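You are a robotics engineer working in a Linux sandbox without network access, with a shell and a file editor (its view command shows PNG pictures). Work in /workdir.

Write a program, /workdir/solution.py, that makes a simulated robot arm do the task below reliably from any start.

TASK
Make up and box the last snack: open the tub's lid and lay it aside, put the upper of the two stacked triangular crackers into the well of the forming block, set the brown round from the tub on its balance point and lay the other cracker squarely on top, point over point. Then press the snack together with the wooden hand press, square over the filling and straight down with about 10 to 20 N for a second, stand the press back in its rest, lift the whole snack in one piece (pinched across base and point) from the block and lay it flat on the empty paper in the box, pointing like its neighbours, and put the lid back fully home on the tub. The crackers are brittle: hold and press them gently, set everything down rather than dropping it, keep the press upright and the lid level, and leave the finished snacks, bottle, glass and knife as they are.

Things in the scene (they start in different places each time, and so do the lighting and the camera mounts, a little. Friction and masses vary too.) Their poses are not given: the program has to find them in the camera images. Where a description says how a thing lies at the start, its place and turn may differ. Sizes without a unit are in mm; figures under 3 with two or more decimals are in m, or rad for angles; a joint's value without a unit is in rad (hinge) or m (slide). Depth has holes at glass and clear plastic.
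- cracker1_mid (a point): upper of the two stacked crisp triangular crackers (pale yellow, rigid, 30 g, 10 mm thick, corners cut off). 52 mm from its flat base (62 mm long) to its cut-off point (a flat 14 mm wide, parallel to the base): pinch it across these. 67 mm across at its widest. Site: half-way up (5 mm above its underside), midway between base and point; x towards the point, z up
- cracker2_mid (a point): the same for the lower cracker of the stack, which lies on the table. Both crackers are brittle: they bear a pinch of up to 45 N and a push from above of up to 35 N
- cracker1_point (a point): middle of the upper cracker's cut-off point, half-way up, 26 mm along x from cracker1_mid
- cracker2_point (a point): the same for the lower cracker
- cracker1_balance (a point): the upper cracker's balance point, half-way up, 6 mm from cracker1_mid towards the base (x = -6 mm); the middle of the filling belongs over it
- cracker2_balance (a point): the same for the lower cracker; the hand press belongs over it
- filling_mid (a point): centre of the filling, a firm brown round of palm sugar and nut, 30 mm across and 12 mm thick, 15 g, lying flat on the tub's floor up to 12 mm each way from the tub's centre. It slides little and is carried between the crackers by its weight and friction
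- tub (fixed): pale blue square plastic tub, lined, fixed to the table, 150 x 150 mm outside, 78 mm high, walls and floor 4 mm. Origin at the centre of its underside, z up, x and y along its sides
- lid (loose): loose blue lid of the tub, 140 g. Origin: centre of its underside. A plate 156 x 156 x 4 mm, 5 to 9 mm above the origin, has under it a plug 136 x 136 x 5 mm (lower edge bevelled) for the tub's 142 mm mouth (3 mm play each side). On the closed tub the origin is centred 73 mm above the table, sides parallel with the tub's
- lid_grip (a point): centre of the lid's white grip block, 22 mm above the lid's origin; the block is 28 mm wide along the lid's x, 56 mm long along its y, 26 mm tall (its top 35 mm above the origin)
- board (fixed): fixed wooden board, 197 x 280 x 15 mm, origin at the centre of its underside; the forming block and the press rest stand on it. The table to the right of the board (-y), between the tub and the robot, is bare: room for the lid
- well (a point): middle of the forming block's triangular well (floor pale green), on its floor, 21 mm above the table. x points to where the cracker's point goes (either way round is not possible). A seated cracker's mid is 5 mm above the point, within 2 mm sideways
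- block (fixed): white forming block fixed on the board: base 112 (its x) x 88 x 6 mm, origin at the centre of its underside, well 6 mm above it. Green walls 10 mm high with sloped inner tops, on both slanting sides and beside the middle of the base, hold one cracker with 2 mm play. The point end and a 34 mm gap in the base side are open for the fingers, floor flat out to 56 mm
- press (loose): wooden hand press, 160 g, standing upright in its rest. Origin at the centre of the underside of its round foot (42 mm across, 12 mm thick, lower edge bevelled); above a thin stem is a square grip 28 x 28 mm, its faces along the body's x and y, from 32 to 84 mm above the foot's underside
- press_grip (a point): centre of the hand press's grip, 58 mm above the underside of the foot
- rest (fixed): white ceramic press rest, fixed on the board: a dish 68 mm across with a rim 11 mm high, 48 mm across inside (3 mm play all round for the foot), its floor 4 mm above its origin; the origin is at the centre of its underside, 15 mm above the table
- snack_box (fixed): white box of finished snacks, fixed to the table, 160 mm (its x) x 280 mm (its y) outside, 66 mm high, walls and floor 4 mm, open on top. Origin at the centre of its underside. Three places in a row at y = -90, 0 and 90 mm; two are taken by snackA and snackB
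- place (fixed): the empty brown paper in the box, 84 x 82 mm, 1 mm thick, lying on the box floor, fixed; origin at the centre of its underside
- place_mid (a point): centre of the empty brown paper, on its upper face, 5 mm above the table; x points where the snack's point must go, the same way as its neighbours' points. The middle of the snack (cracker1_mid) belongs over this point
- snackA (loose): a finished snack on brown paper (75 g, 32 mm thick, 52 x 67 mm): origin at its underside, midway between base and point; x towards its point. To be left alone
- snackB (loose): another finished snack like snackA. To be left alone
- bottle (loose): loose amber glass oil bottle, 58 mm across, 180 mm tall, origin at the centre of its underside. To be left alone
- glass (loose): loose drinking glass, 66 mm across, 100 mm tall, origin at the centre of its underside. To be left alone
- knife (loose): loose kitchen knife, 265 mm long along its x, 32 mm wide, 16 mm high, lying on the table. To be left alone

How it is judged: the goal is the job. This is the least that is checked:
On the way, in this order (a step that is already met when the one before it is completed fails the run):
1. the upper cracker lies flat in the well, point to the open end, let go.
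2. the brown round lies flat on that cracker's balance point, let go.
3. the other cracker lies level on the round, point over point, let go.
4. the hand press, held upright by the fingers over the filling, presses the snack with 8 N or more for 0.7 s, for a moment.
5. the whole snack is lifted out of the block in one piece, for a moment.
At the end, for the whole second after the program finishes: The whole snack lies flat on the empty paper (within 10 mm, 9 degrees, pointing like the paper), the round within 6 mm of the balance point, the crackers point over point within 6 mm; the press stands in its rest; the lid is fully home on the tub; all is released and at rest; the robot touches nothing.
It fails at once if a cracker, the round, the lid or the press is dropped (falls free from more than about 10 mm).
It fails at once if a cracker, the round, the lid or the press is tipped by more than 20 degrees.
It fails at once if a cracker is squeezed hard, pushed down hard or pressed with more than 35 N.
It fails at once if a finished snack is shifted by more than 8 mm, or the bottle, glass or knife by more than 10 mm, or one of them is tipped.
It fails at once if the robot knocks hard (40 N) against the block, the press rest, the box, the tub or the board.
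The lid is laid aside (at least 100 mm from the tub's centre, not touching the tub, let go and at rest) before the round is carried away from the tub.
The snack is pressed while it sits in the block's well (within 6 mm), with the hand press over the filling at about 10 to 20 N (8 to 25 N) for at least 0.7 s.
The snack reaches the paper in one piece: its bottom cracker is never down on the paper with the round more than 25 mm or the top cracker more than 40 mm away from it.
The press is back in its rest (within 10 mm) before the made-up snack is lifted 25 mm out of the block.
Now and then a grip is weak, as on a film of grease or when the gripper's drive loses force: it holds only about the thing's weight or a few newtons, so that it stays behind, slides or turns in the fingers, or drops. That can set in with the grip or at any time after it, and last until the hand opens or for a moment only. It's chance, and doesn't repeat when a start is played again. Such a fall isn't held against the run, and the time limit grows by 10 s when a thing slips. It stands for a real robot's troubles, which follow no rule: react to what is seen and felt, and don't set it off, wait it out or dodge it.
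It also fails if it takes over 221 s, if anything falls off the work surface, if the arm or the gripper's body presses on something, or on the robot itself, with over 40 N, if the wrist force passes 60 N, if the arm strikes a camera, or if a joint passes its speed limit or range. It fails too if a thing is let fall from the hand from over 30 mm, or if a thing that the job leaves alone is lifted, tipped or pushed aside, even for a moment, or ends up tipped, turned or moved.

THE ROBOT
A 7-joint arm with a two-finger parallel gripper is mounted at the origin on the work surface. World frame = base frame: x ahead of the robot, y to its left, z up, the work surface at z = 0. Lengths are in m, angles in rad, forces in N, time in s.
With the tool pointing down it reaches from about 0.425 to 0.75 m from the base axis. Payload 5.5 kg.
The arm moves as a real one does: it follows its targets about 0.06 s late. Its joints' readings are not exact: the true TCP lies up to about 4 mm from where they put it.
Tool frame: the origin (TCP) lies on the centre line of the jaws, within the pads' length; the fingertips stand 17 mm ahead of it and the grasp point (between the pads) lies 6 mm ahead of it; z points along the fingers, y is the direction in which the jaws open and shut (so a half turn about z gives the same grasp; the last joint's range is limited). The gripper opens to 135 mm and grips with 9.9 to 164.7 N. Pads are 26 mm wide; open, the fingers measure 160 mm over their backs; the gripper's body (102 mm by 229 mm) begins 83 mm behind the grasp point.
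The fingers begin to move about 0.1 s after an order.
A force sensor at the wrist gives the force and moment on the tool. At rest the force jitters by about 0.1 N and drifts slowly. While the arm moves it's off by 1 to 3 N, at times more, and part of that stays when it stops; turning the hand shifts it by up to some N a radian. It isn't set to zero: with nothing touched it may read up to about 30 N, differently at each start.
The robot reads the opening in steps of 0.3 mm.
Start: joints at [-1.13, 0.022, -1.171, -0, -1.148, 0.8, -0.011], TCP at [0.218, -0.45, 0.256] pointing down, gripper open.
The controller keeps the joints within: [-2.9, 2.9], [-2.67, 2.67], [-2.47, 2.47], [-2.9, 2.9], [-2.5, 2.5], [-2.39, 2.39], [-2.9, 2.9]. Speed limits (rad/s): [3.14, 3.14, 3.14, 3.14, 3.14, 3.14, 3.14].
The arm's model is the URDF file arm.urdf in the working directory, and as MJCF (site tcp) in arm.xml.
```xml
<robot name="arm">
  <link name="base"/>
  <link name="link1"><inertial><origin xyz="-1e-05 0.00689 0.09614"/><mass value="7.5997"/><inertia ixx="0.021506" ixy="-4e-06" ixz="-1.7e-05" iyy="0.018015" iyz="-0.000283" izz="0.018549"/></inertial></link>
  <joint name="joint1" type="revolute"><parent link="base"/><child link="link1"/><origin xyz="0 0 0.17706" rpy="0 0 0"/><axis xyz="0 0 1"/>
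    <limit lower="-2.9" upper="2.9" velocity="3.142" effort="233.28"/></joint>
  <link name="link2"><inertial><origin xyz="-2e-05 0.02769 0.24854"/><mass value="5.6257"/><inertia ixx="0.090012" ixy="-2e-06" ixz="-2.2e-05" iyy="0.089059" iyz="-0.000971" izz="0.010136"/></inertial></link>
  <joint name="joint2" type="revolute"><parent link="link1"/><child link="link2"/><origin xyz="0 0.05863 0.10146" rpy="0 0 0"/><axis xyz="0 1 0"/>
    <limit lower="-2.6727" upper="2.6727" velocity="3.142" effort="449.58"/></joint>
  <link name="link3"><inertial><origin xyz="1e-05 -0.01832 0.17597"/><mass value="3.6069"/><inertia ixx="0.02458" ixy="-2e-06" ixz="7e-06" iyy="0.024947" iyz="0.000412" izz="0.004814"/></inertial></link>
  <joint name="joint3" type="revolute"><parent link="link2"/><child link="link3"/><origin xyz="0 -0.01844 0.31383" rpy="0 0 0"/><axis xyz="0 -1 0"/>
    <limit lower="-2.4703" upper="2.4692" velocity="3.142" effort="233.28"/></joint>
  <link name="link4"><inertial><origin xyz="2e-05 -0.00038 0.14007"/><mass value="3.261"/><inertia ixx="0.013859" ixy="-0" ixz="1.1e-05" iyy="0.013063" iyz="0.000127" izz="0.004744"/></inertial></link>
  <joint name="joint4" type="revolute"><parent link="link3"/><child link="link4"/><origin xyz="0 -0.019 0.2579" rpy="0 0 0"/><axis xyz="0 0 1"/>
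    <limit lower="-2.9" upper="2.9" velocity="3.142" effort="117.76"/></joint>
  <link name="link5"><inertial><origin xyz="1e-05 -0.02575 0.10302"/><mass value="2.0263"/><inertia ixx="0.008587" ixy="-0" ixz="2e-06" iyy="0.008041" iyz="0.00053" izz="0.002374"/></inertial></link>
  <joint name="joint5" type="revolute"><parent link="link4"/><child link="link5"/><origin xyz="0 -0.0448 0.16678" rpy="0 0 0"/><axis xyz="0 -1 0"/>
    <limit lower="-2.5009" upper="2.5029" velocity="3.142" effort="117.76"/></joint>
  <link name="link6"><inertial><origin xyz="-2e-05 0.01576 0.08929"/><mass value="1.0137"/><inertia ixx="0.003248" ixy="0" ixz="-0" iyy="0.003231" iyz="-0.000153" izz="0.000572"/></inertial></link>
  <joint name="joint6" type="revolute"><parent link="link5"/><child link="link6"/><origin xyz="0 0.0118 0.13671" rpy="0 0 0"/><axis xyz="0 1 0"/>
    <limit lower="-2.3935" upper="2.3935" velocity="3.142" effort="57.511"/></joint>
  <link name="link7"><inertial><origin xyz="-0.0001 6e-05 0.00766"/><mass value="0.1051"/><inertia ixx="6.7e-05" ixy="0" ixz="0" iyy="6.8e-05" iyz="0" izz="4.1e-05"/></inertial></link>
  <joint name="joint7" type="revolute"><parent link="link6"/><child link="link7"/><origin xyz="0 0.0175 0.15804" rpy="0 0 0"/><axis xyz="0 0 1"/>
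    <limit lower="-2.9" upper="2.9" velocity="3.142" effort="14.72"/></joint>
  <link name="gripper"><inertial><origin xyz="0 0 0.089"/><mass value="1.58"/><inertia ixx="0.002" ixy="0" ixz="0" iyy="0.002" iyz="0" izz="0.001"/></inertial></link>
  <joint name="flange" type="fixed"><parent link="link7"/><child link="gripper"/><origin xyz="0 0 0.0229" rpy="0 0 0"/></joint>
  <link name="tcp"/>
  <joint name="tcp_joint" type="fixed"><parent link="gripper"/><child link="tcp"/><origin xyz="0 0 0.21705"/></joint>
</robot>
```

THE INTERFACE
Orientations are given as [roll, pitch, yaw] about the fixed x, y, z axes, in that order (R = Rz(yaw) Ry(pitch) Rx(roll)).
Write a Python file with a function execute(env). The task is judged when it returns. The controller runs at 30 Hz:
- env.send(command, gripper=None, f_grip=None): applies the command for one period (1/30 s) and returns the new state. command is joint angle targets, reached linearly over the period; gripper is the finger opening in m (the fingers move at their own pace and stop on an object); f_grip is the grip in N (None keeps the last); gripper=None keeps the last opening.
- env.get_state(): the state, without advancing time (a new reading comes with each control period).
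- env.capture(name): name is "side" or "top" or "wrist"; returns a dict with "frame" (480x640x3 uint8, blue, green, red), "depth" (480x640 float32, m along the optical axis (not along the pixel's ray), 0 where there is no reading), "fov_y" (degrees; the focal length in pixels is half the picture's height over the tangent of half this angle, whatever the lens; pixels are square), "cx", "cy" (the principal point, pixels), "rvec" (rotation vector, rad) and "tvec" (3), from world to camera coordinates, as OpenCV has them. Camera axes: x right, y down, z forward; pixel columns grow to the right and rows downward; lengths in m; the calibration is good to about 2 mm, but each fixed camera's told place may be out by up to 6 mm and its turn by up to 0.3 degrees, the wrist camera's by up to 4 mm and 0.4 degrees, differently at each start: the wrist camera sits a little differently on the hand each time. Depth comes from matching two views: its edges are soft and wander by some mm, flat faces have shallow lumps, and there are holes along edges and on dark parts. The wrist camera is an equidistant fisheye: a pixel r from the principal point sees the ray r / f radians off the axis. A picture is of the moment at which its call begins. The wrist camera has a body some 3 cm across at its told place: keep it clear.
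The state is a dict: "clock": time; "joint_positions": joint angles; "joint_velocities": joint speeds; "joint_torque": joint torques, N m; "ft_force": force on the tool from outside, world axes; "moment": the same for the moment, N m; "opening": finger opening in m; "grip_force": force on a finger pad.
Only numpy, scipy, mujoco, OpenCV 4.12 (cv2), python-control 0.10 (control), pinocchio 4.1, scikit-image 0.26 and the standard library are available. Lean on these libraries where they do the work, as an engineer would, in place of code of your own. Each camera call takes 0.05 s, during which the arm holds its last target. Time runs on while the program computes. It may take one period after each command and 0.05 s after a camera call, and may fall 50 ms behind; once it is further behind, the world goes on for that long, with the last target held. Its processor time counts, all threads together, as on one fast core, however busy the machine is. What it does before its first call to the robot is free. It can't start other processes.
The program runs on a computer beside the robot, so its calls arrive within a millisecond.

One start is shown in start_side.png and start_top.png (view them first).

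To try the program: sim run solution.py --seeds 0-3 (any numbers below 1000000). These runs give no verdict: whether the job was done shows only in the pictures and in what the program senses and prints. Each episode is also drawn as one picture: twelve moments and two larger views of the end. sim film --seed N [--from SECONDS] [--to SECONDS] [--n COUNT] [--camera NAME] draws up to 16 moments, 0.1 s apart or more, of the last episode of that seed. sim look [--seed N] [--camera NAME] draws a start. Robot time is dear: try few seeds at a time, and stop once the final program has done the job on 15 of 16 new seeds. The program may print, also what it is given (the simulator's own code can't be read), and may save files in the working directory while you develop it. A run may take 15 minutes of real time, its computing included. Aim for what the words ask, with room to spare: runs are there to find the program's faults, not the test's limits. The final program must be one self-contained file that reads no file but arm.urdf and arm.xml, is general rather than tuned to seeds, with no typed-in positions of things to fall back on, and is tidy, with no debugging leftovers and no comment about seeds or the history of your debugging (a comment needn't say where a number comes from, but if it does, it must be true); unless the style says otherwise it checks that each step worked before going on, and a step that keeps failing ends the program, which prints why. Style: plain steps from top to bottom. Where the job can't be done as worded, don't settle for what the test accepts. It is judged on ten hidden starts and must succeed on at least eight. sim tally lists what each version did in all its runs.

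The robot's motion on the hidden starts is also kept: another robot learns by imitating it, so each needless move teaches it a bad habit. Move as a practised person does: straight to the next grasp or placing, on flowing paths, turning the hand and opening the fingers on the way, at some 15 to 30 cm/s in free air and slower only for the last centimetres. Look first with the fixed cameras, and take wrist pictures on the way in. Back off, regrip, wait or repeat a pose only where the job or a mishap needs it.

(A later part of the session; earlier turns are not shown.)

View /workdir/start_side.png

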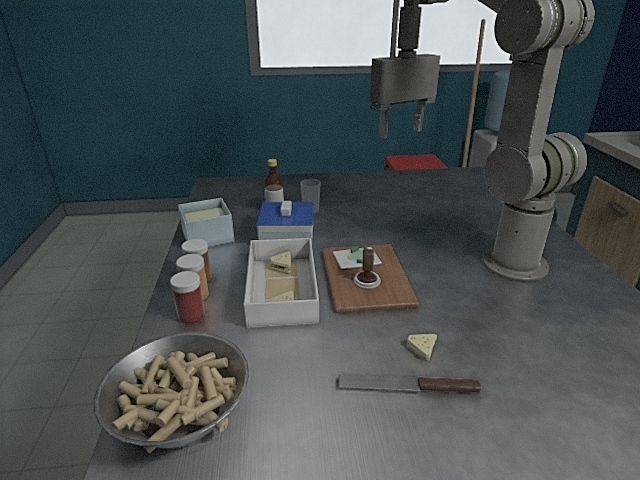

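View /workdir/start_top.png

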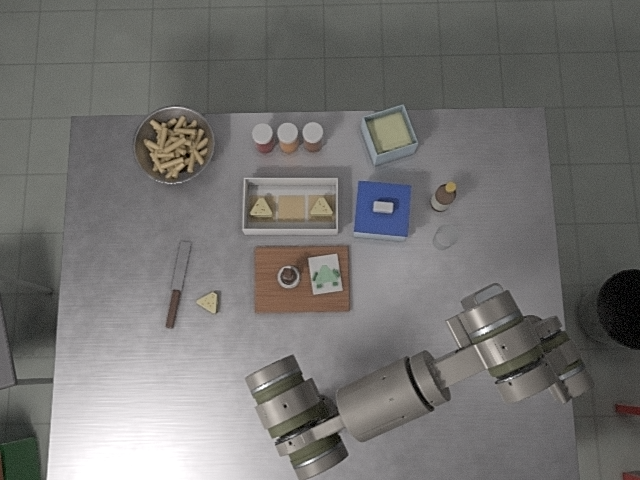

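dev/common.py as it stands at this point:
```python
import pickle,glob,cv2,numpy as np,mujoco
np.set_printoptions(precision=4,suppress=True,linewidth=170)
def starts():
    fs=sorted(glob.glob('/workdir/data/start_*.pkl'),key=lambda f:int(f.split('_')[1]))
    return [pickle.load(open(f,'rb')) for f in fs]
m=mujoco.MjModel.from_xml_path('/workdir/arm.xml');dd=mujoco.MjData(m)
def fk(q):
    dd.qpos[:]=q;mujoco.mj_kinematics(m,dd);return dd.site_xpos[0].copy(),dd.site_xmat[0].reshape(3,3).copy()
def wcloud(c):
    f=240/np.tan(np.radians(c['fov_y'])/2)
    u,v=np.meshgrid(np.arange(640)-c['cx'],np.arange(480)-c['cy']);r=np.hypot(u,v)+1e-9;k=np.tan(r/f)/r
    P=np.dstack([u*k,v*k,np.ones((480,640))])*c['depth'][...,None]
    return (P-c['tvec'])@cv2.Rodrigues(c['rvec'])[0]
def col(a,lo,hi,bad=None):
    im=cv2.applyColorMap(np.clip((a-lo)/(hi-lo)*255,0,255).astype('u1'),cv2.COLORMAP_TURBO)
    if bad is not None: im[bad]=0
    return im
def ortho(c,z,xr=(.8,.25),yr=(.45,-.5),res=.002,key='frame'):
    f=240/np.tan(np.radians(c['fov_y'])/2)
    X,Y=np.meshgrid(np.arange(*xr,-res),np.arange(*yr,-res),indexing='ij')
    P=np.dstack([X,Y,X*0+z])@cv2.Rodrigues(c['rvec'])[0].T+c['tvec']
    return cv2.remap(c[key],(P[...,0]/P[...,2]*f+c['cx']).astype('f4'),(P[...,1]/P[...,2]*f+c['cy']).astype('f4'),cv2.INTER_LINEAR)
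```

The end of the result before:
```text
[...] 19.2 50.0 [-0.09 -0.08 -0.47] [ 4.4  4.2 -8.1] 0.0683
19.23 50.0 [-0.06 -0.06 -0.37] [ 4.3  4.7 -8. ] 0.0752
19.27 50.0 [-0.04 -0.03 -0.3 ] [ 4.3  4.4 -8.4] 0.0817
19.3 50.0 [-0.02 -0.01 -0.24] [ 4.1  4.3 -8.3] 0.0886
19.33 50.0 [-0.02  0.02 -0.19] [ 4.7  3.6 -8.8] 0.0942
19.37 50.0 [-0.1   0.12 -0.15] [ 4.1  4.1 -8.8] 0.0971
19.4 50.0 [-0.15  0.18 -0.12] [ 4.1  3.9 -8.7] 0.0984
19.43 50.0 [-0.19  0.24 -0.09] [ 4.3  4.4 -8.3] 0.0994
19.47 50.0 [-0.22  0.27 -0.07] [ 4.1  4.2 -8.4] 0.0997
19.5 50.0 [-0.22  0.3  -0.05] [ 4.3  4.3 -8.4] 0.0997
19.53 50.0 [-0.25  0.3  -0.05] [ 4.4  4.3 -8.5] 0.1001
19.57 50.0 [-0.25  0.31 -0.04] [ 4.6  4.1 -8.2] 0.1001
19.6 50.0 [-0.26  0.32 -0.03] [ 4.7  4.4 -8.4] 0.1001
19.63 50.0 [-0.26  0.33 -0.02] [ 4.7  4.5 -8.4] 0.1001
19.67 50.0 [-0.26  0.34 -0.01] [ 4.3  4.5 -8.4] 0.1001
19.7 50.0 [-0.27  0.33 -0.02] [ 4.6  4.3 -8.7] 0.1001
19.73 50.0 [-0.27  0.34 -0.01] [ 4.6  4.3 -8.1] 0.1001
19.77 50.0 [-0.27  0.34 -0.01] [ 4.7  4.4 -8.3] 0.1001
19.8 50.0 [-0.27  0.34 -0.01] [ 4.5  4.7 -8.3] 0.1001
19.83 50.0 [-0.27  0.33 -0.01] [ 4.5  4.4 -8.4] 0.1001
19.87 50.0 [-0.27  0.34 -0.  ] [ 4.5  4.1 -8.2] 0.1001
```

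View /workdir/pics/s0.png

View /workdir/pics/film_21_0.png

```bash
cd /workdir; cat > dev/v8.py <<'E'
from common import *
S=[pickle.load(open(f,'rb')) for f in sorted(glob.glob('data/survey*'))]
for caps,log,o in S:
    print([( (fk(s['joint_positions'])[0][2]*1000-17).round(2),s['ft_force'][2].round(1)) for _,_,s in log[-72:-62]][::3])
caps,log,o=S[0]
for pose,q,s in log[:330:3]:
    p,R=fk(s['joint_positions']);print(round(s['clock'],2),(pose[:3]*1000).round(0),((p+.017*R[:,2]-pose[:3])*1000).round(1),((s['joint_positions']-q)*1000).round(1),s['ft_force'].round(1))
E
python dev/v8.py
```

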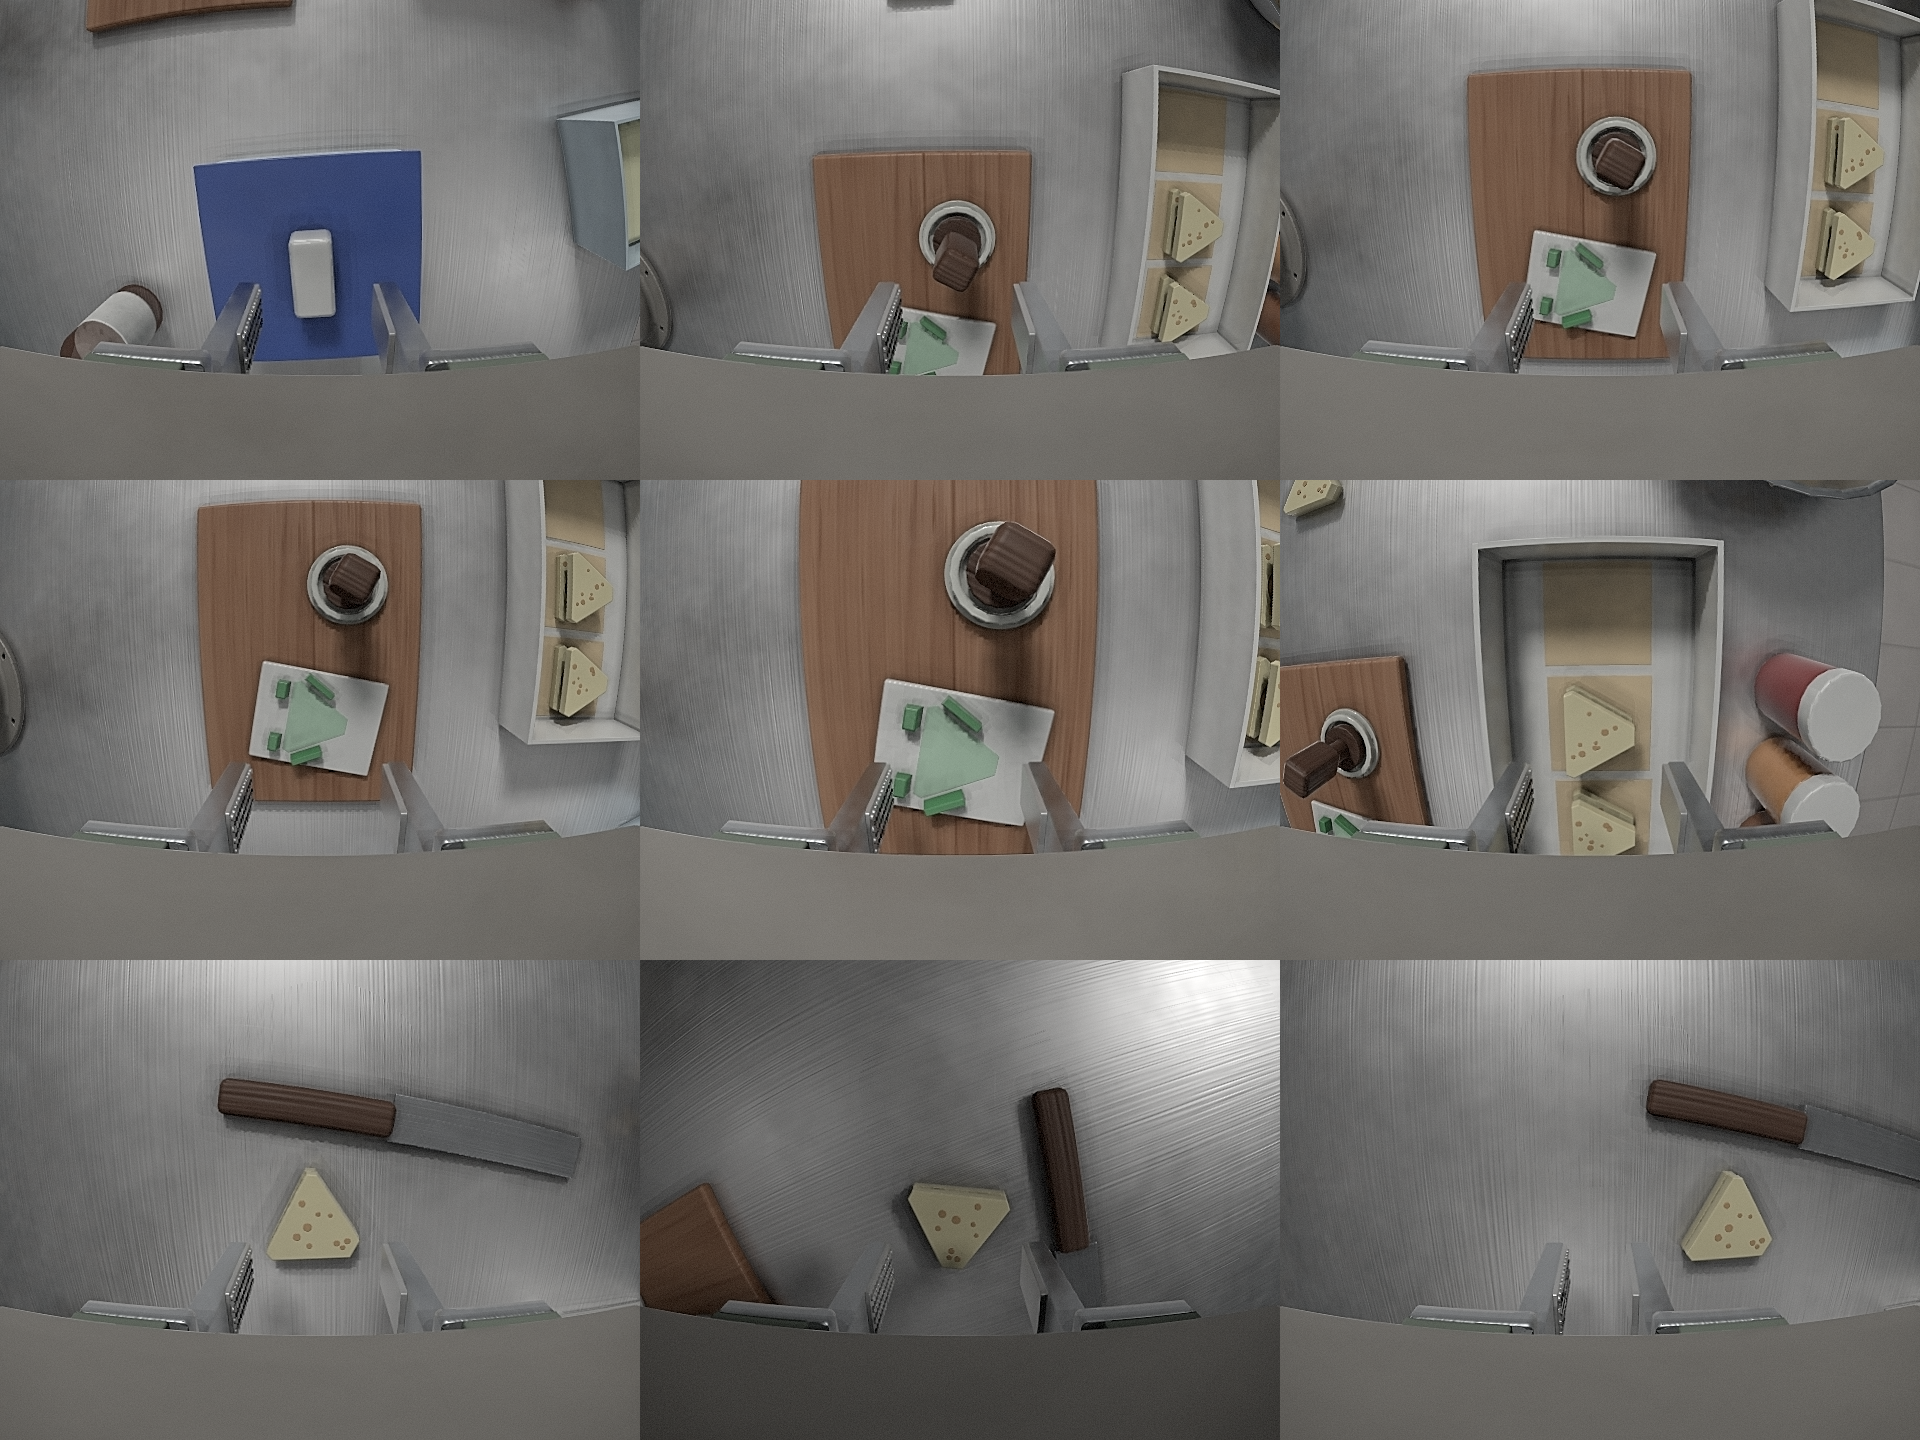

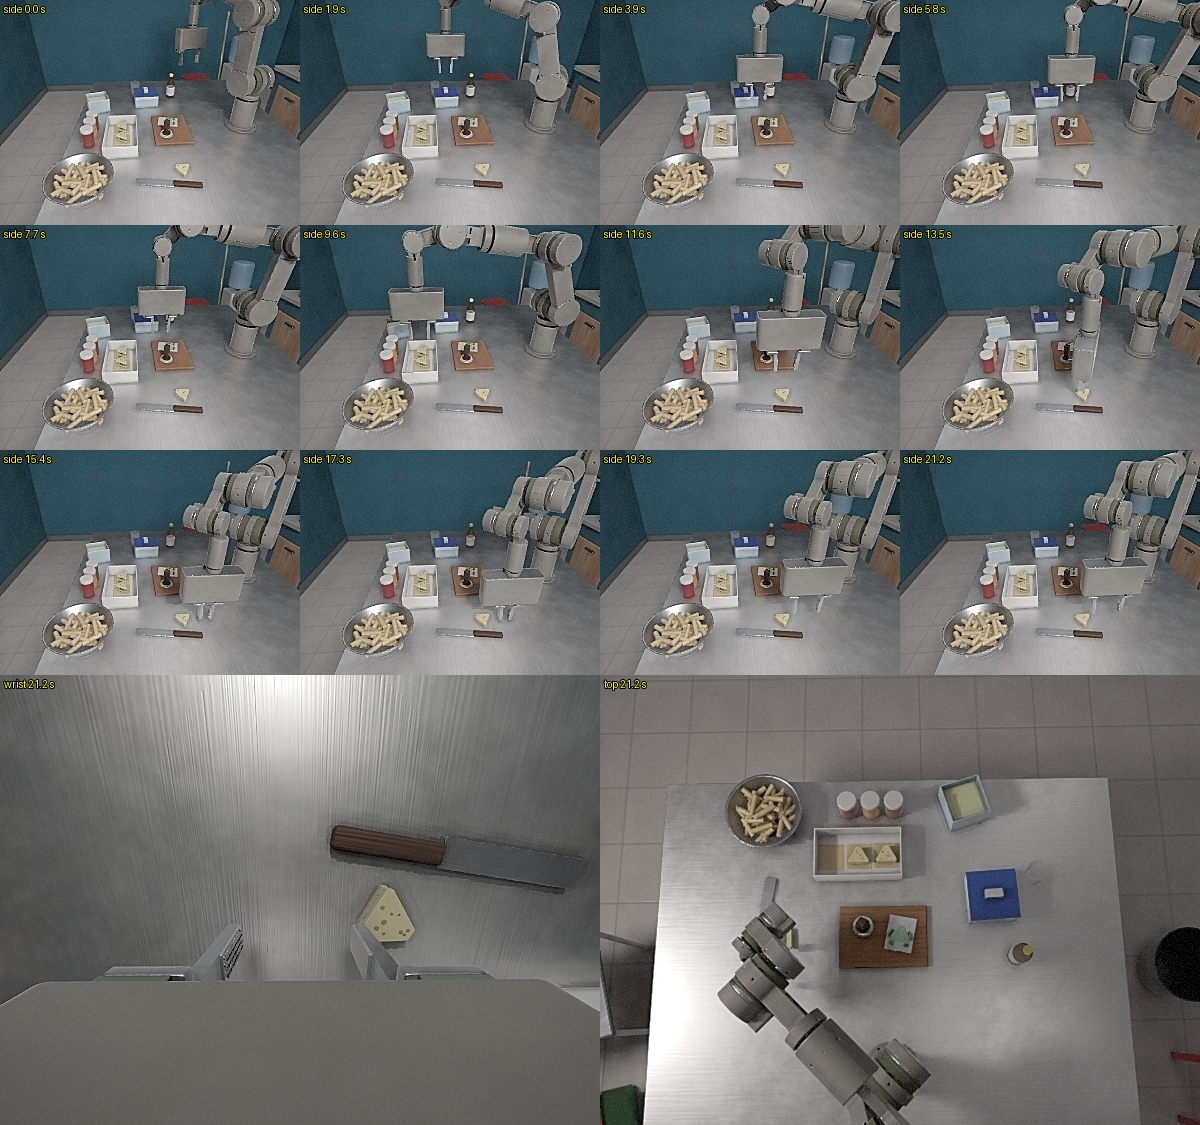

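```text
[(np.float64(0.87), np.float64(-8.3)), (np.float64(0.49), np.float64(-4.0)), (np.float64(0.46), np.float64(4.1)), (np.float64(0.45), np.float64(6.2))]
[(np.float64(0.61), np.float64(-7.2)), (np.float64(0.48), np.float64(-2.1)), (np.float64(0.45), np.float64(3.8)), (np.float64(0.46), np.float64(4.5))]
[(np.float64(0.87), np.float64(0.1)), (np.float64(0.49), np.float64(5.1)), (np.float64(0.46), np.float64(12.6)), (np.float64(0.45), np.float64(14.8))]
0.13 [ 218. -449.  238.] [-0. -0. -0.] [-0.1  2.2  2.5  0.1 -1.4  0.2 -0.1] [ 2.5  4.7 -8. ]
0.23 [ 220. -449.  238.] [-1.4 -0.6  0.1] [-3.1  1.9  2.4  0.1 -1.6  0.2 -5.2] [ 2.6  4.8 -8.2]
0.33 [ 225. -447.  238.] [-4.6 -1.6  0.4] [ -9.8   0.8   2.1   0.   -2.4   0.2 -13.1] [ 1.1  4.7 -7.9]
0.43 [ 236. -442.  237.] [-8.  -2.6  1.1] [-16.7  -2.2   0.6   0.   -3.3   0.1 -24.1] [ 1.2  3.9 -7.5]
0.53 [ 254. -435.  236.] [-11.7  -3.7   2.4] [-24.   -8.8  -3.4   0.   -3.6  -0.2 -36.7] [  1.1   5.5 -10.1]
0.63 [ 278. -426.  235.] [-15.8  -3.9   1.5] [-30.7 -14.6 -10.8   0.   -5.1  -1.8 -48.2] [ 0.6  6.4 -9.5]
0.73 [ 308. -414.  233.] [-18.3  -5.7   1.3] [-35.7 -19.2 -15.6   0.1  -7.8  -6.5 -57.4] [ 0.1  3.5 -8.3]
0.83 [ 341. -401.  231.] [-19.7  -7.5   1.5] [-38.4 -23.4 -19.    0.1 -12.5 -13.1 -63. ] [ 0.3  3.3 -7.9]
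0.93 [ 376. -387.  229.] [-20.7  -7.7   1.6] [-38.4 -26.5 -21.1   0.1 -19.8 -18.9 -64.7] [  2.7   3.9 -10.5]
1.03 [ 411. -373.  227.] [-20.5  -7.7   1.7] [-36.  -28.1 -21.5   0.1 -28.  -26.  -62.3] [ 4.1  5.9 -6.7]
1.13 [ 444. -359.  225.] [-19.2  -7.2   1.6] [-31.8 -28.  -20.6   0.1 -34.6 -31.7 -56.6] [ 5.2  5.8 -8.7]
1.23 [ 473. -348.  223.] [-16.8  -6.4   1.5] [-26.4 -26.7 -19.1   0.1 -36.9 -34.1 -48.3] [ 4.8  5.5 -8.6]
1.33 [ 497. -338.  222.] [-13.6  -5.2   1.4] [-20.4 -24.1 -17.5   0.1 -33.9 -32.1 -38.3] [ 3.2  5.1 -8.9]
1.43 [ 515. -331.  221.] [-10.   -3.9   1.2] [-14.5 -20.5 -15.5   0.1 -26.6 -26.6 -27.5] [ 5.8  3.5 -8.8]
1.53 [ 526. -326.  220.] [-6.4 -2.5  1. ] [ -9.  -16.1 -13.    0.1 -17.4 -19.3 -17.1] [ 4.5  5.4 -8.8]
1.63 [ 532. -324.  220.] [-3.3 -1.2  0.9] [ -4.5 -10.9  -9.2   0.1  -8.6 -11.1  -8. ] [ 5.4  4.5 -7.4]
1.73 [ 533. -324.  220.] [-1.1 -0.3  0.6] [-1.5 -5.6 -4.9  0.1 -2.4 -4.3 -2. ] [ 5.2  4.7 -8.5]
1.83 [ 533. -324.  220.] [-0.5 -0.1  0.3] [-0.7 -2.9 -2.5  0.1 -1.  -1.9 -0.3] [ 4.6  4.1 -8.5]
1.93 [ 533. -324.  220.] [-0.4 -0.2  0.2] [-0.6 -1.6 -1.4  0.1 -0.8 -1.2 -0.1] [ 4.8  4.3 -8.3]
2.03 [ 533. -324.  216.] [ 0.3 -0.5  4.4] [-0.5  3.  14.   0.1 -9.5 -0.6 -0.1] [ 4.2  5.4 -6.8]
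2.13 [ 533. -324.  198.] [ 1.9 -1.4 11.6] [ -0.4  15.6  46.8   0.1 -29.7  -0.4  -0.1] [ 4.2  4.3 -5.3]
2.23 [ 533. -324.  172.] [ 2.1 -1.5 13.4] [ -0.3  17.7  53.5   0.1 -36.3  -0.4  -0.1] [ 4.2  5.  -7.3]
2.33 [ 533. -324.  154.] [ 2.1 -1.4  7.2] [ -0.2  14.   34.3   0.1 -21.8  -0.4  -0.1] [  4.9   6.1 -10.2]
2.43 [ 533. -324.  150.] [ 1.7 -1.2 -1.2] [-0.2 10.8 10.8  0.1 -2.8 -0.4 -0.1] [  4.7   4.3 -11.1]
2.53 [ 533. -324.  150.] [ 1.2 -0.9 -1.5] [-0.2  7.   5.3  0.1 -0.2 -0.4 -0.1] [ 3.4  4.  -8. ]
2.68 [ 533. -324.  150.] [ 1.  -0.7  0.1] [-0.1  2.8  3.4  0.1 -0.1 -0.4 -0.1] [ 4.5  4.1 -8.4]
2.78 [ 533. -323.  150.] [ 0.9 -1.2  0.3] [-0.9  2.6  2.8  0.1  2.8  2.  -1.2] [ 5.   3.9 -9.2]
2.88 [ 532. -319.  150.] [ 1.  -2.9  0.7] [-3.1  4.8  4.   0.1 12.8 11.7 -2.8] [ 5.8  2.1 -7.9]
2.98 [ 531. -310.  150.] [-0.4 -4.2  0.4] [-6.3  8.4  6.2  0.1 18.1 20.6 -5.8] [ 4.3  2.7 -8. ]
3.08 [ 528. -297.  151.] [ 0.7 -7.3  0.1] [-9.9 12.4  8.8  0.1 24.5 23.8 -9.5] [ 5.5  4.4 -7.6]
3.18 [ 524. -278.  151.] [  1.3 -10.4   0. ] [-14.2  16.4  11.5   0.1  31.6  29.5 -13.7] [ 4.4  2.4 -8.9]
3.28 [ 519. -253.  152.] [  1.9 -13.2  -0. ] [-18.8  19.7  14.1   0.1  35.6  32.9 -18.4] [ 5.4  2.6 -8.6]
3.38 [ 514. -224.  152.] [  2.3 -15.7  -0.1] [-23.5  22.5  16.8   0.1  35.1  32.5 -23.2] [ 4.2  2.9 -9.2]
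3.48 [ 507. -191.  153.] [  2.7 -17.6  -0.1] [-28.1  24.7  19.8   0.1  29.7  28.  -27.9] [ 4.7  5.1 -9. ]
3.58 [ 500. -156.  154.] [  2.8 -18.9  -0.1] [-32.3  26.2  22.4   0.1  20.5  20.2 -32.1] [ 4.5  3.4 -8.4]
3.68 [ 492. -119.  155.] [  2.9 -19.6  -0.1] [-35.6  26.3  23.8   0.1  10.2  11.2 -35.6] [ 4.6  3.3 -7.7]
3.78 [485. -82. 156.] [  2.9 -19.5  -0. ] [-37.6  23.9  22.2   0.1   3.6   5.2 -37.7] [ 4.6  3.4 -6.7]
3.88 [478. -47. 157.] [  2.9 -18.7   0.1] [-37.8  18.7  17.    0.1   3.9   5.  -38.1] [ 5.7  4.1 -8.5]
3.98 [471. -14. 158.] [  2.5 -17.2   0.2] [-36.1  13.1  11.7   0.1   3.7   5.  -36.6] [ 2.8  5.  -6.9]
4.08 [466.  15. 158.] [  2.  -15.1   0.3] [-32.5   8.1   7.3   0.1   3.2   5.  -33.1] [ 4.9  3.  -7.8]
4.18 [461.  40. 159.] [  1.4 -12.5   0.3] [-27.4   4.1   3.9   0.1   2.6   5.  -28.1] [ 4.8  2.8 -8.1]
4.28 [457.  59. 159.] [ 0.7 -9.7  0.4] [-21.2   1.4   1.7   0.1   2.2   5.  -21.9] [ 4.3  5.  -8.1]
4.38 [454.  72. 160.] [ 0.1 -6.7  0.5] [-14.6  -0.1   0.5   0.1   1.8   4.9 -15.4] [ 2.6  6.  -8.5]
4.48 [452.  81. 160.] [-0.5 -4.   0.4] [-8.4 -0.6  0.   0.1  1.3  4.6 -9.1] [ 3.6  5.6 -8.8]
4.58 [452.  85. 160.] [-0.1 -1.6  0.3] [-3.5 -0.6 -0.1  0.1  0.8  2.  -4. ] [ 4.7  4.7 -8.4]
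4.68 [452.  85. 160.] [-0.3 -0.3  0.2] [-0.6 -0.6 -0.1  0.1  0.4  1.3 -0.8] [ 3.9  3.9 -7.9]
4.78 [452.  86. 160.] [-0.2  0.   0.2] [ 0.  -0.6 -0.2  0.1  0.2  0.8  0. ] [ 4.3  4.1 -8.4]
4.88 [452.  86. 160.] [-0.1  0.   0.2] [-0.  -0.6 -0.2  0.1  0.2  0.5  0.1] [ 4.3  4.1 -8.3]
5.03 [451.  81. 160.] [0.7 4.1 0. ] [8.5 4.2 3.7 0.1 0.8 0.1 8.7] [ 4.4  6.2 -8.6]
5.13 [446.  61. 160.] [ 2.8 15.  -0.3] [31.7 15.4 12.5  0.2  2.8 -0.2 29.1] [  3.2   7.1 -10.3]
5.23 [438.  26. 160.] [ 4.4 22.  -0.3] [48.8 19.8 15.7  0.1  3.5 -0.2 45.4] [ 5.4  4.1 -8.6]
5.33 [430.  -8. 160.] [ 4.2 20.7 -0.2] [47.8 14.1 11.   0.   2.5 -0.2 44.8] [ 4.4  2.7 -9. ]
5.48 [426. -29. 160.] [ 2.3 11.4 -0.1] [26.9  5.2  4.   0.   1.  -0.2 25.1] [ 3.7  1.5 -8. ]
5.58 [425. -33. 160.] [ 0.4  3.4 -0.1] [ 8.   0.9  0.6  0.  -0.2 -0.2  6.6] [ 3.4  2.1 -7.7]
5.68 [425. -33. 160.] [ 0.1  1.4 -0.1] [ 3.2  0.1 -0.   0.1 -0.2 -0.2  2.1] [ 4.7  4.2 -7.9]
5.83 [425. -33. 160.] [0.  0.9 0.2] [ 2.   0.3  0.7  0.1 -0.8 -0.2  1. ] [ 4.6  4.2 -8.5]
5.93 [425. -33. 149.] [-2.4  0.8  7.2] [  1.3   4.3  21.8   0.1 -22.2  -0.2   0.6] [ 5.1  4.7 -4.2]
6.03 [425. -33. 121.] [-2.8  0.6 16.7] [  0.8   7.2  46.5   0.1 -44.6  -0.2   0.6] [ 5.  4. -5.]
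6.13 [425. -33.  89.] [-2.5  0.6 16.6] [  0.7   4.2  43.8   0.1 -44.8  -0.2   0.6] [ 3.   3.8 -8.7]
6.23 [425. -33.  72.] [-2.9  0.6  6.7] [  0.7   1.3  18.3   0.1 -23.3  -0.2   0.6] [  2.9   3.5 -11.1]
6.33 [425. -33.  70.] [-2.9  0.6 -1. ] [ 0.6  0.8 -0.3  0.1 -5.3 -0.2  0.6] [ 3.9  4.  -9.5]
6.43 [425. -33.  70.] [-2.   0.4 -0.8] [ 0.4 -0.  -0.9  0.1 -3.4 -0.2  0.6] [ 4.2  4.1 -8. ]
6.58 [425. -33.  71.] [-1.3  0.2 -1.9] [ 0.2 -0.3 -4.   0.1  1.2 -0.2 -0.2] [ 4.4  4.2 -7.9]
6.68 [425. -33.  85.] [ -0.5   0.1 -11.3] [  0.1  -1.4 -27.5   0.1  25.   -0.2  -0.3] [  6.4   3.9 -11.1]
6.78 [425. -33. 109.] [ -0.2   0.1 -15.8] [  0.   -7.1 -43.1   0.1  37.1  -0.2  -0.2] [  3.7   3.2 -10.6]
6.88 [425. -33. 131.] [  0.8  -0.  -10.6] [  0.  -13.1 -36.9   0.1  30.2  -0.2  -0.2] [ 5.8  4.  -4.3]
6.98 [425. -33. 140.] [ 1.  -0.  -1.5] [  0.  -11.6 -14.6   0.1  11.3  -0.2  -0.2] [ 4.6  4.3 -5.1]
7.08 [425. -33. 140.] [ 0.9 -0.   1.5] [ 0.  -7.9 -4.2  0.1  3.1 -0.2 -0.2] [ 4.7  4.2 -7.8]
7.18 [425. -33. 140.] [0.4 0.  0.4] [ 0.  -4.7 -3.5  0.1  2.3 -0.2 -0.3] [ 4.2  4.6 -8. ]
7.28 [426. -33. 140.] [-0.6 -0.4  0. ] [-1.1 -4.4 -3.8  0.1  0.8 -0.2 -1.3] [ 4.4  4.4 -8.5]
7.38 [430. -30. 140.] [-3.8 -2.9  0.1] [ -7.5 -10.5  -8.    0.   -3.1  -0.2  -7.9] [ 3.6  2.9 -7.9]
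7.48 [442. -25. 139.] [-9.6 -5.2  0. ] [-13.6 -20.7 -15.5   0.1 -10.4  -0.2 -10.8] [ 2.5  4.2 -8.4]
7.58 [460. -15. 137.] [-13.3  -7.4   0.4] [-17.9 -32.7 -25.5   0.1 -12.2  -0.2 -15.2] [ 4.4  3.5 -9.1]
7.68 [485.  -2. 135.] [-16.6  -9.4   0.9] [-20.8 -44.3 -36.8   0.1 -12.1  -0.2 -18. ] [ 1.3  3.4 -7.8]
7.78 [515.  13. 133.] [-19.  -11.    1.2] [-21.8 -51.9 -45.1   0.1 -16.8  -6.3 -19. ] [ 3.7  5.  -8.5]
7.88 [548.  30. 130.] [-17.  -11.9   1. ] [-21.1 -49.1 -38.9   0.1 -49.8 -44.3 -18.4] [ 5.1  5.5 -6.4]
7.98 [581.  47. 128.] [-17.  -12.    0.8] [-19.1 -45.  -31.5   0.1 -75.2 -66.1 -16.6] [ 2.   3.5 -8.2]
8.08 [612.  63. 125.] [-14.9 -11.3   0.7] [-16.5 -42.4 -28.5   0.1 -81.3 -72.7 -14.1] [ 5.   5.5 -7.6]
8.18 [639.  76. 123.] [-11.7  -9.9   0.5] [-13.6 -39.  -28.7   0.1 -68.9 -64.8 -11.4] [ 4.9  5.9 -8.1]
8.28 [660.  87. 122.] [-7.9 -8.   0.2] [-10.8 -32.3 -27.2   0.1 -47.6 -49.1  -8.7] [ 6.5  4.9 -9.1]
8.38 [673.  94. 121.] [-4.  -6.1 -0.4] [ -8.2 -21.9 -20.9   0.1 -27.5 -32.8  -6.1] [ 4.9  4.3 -7.3]
8.48 [680.  97. 120.] [-0.6 -4.2 -0.9] [ -6.  -10.4 -11.2   0.1 -13.5 -19.9  -3.9] [ 5.4  4.1 -7.7]
8.58 [682.  98. 120.] [ 0.9 -2.5 -0.8] [-3.8 -2.  -2.8  0.1 -4.9 -8.7 -1.7] [ 5.   4.6 -8.8]
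8.68 [682.  98. 120.] [ 0.8 -1.5 -0.4] [-2.3  0.  -0.1  0.1 -2.4 -4.2 -0.9] [ 4.3  3.9 -8.6]
8.78 [682.  98. 120.] [ 0.4 -0.9 -0.3] [-1.4  0.1 -0.   0.1 -1.7 -2.6 -0.6] [ 4.9  4.3 -8.4]
8.93 [682.  98. 122.] [ 0.4 -0.2 -2.1] [-0.5 -0.1 -4.8  0.1  4.3 -1.2 -0.3] [ 2.4  4.  -9.5]
9.03 [682.  98. 133.] [ 2.9  0.3 -5.6] [ -0.2  -1.1 -16.3   0.1  20.9  -0.8  -0.2] [ 5.5  3.4 -7.3]
9.13 [682.  98. 147.] [ 2.1  0.3 -7.4] [ -0.   -2.1 -21.4   0.1  23.2  -0.8  -0.2] [ 4.7  3.6 -7.9]
9.23 [682.  98. 158.] [ 2.2  0.3 -3.7] [  0.   -2.5 -13.6   0.1  15.9  -0.8  -0.2] [ 4.3  4.4 -7.6]
9.33 [682.  98. 160.] [2.  0.3 0.9] [ 0.  -1.2 -0.9  0.1  4.2 -0.8 -0.2] [ 4.9  4.2 -7.2]
9.43 [682.  98. 160.] [1.4 0.2 0.8] [ 0.  -0.2  0.8  0.1  1.6 -0.8 -0.2] [ 4.5  4.2 -8.4]
9.53 [682.  98. 160.] [1.2 0.2 0.5] [-0.   0.2  0.9  0.1  1.2 -0.8 -0.2] [ 4.8  4.  -8.8]
9.63 [681.  99. 160.] [ 1.8 -0.6  0.4] [-1.3  3.1  3.9  0.1  2.4  1.6 -1.2] [ 5.3  3.5 -8.1]
9.73 [677. 103. 160.] [ 2.6 -2.4 -0.8] [-4.1 13.2 13.3  0.1  6.6 11.1 -3.7] [ 6.2  3.6 -8.5]
9.83 [668. 110. 160.] [ 2.3 -5.1 -2.4] [-8.  20.5 18.   0.1 12.3 21.6 -7.3] [ 5.   3.7 -8.4]
9.93 [655. 122. 160.] [ 6.3 -7.2 -1.8] [-12.2  24.   21.1   0.1  20.8  24.9 -11.6] [ 4.4  4.3 -9.2]
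10.03 [637. 139. 160.] [ 9.  -9.4 -1.2] [-16.8  27.   23.    0.1  30.4  32.5 -16.4] [ 6.   5.9 -9.9]
10.13 [615. 159. 160.] [ 11.3 -11.4  -1. ] [-21.4  28.6  23.    0.1  38.4  38.7 -21.1] [  6.    4.2 -10.9]
10.23 [589. 182. 160.] [ 12.9 -12.8  -0.8] [-25.6  28.3  21.5   0.1  42.1  41.3 -25.5] [ 2.3  5.7 -7.8]
10.33 [561. 207. 160.] [ 13.7 -13.7  -0.7] [-28.9  26.5  19.7   0.1  40.2  39.6 -28.9] [ 5.8  3.1 -9.6]
10.43 [533. 232. 160.] [ 13.7 -13.8  -0.6] [-30.7  23.8  18.    0.1  33.8  34.2 -31. ] [ 5.3  4.8 -7.8]
10.53 [506. 256. 160.] [ 12.9 -13.3  -0.5] [-30.8  20.4  16.    0.1  25.2  27.2 -31.3] [ 5.4  3.6 -7. ]
10.63 [482. 279. 160.] [ 11.4 -12.1  -0.4] [-28.8  16.8  13.7   0.1  17.   20.2 -29.6] [ 5.8  2.  -8.2]
10.73 [461. 298. 160.] [  9.3 -10.3  -0.3] [-24.9  13.   11.    0.1  10.4  14.6 -25.9] [ 4.8  3.3 -8. ]
10.83 [444. 312. 160.] [ 6.8 -8.1 -0.3] [-19.4   9.6   8.4   0.1   5.8  10.6 -20.6] [ 3.   3.9 -9.2]
10.93 [433. 323. 160.] [ 4.1 -5.7 -0.2] [-13.1   6.8   6.1   0.1   2.7   7.9 -14.4] [ 4.   3.6 -8.9]
11.03 [426. 329. 160.] [ 2.  -3.2 -0.2] [-7.   4.2  3.7  0.1  1.1  4.9 -8.1] [ 4.   4.  -7.9]
11.13 [423. 332. 160.] [ 0.4 -1.2 -0.1] [-2.3  2.1  1.9  0.1  0.3  2.6 -3.1] [ 3.6  4.1 -8. ]
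11.23 [422. 332. 160.] [-0.3 -0.2 -0.1] [-0.   0.9  0.7  0.1 -0.1  1.3 -0.3] [ 4.1  4.7 -8.4]
11.33 [422. 332. 160.] [-0.3 -0.1 -0.1] [ 0.1  0.5  0.4  0.1 -0.1  0.8  0.1] [ 4.2  3.9 -8.5]
```

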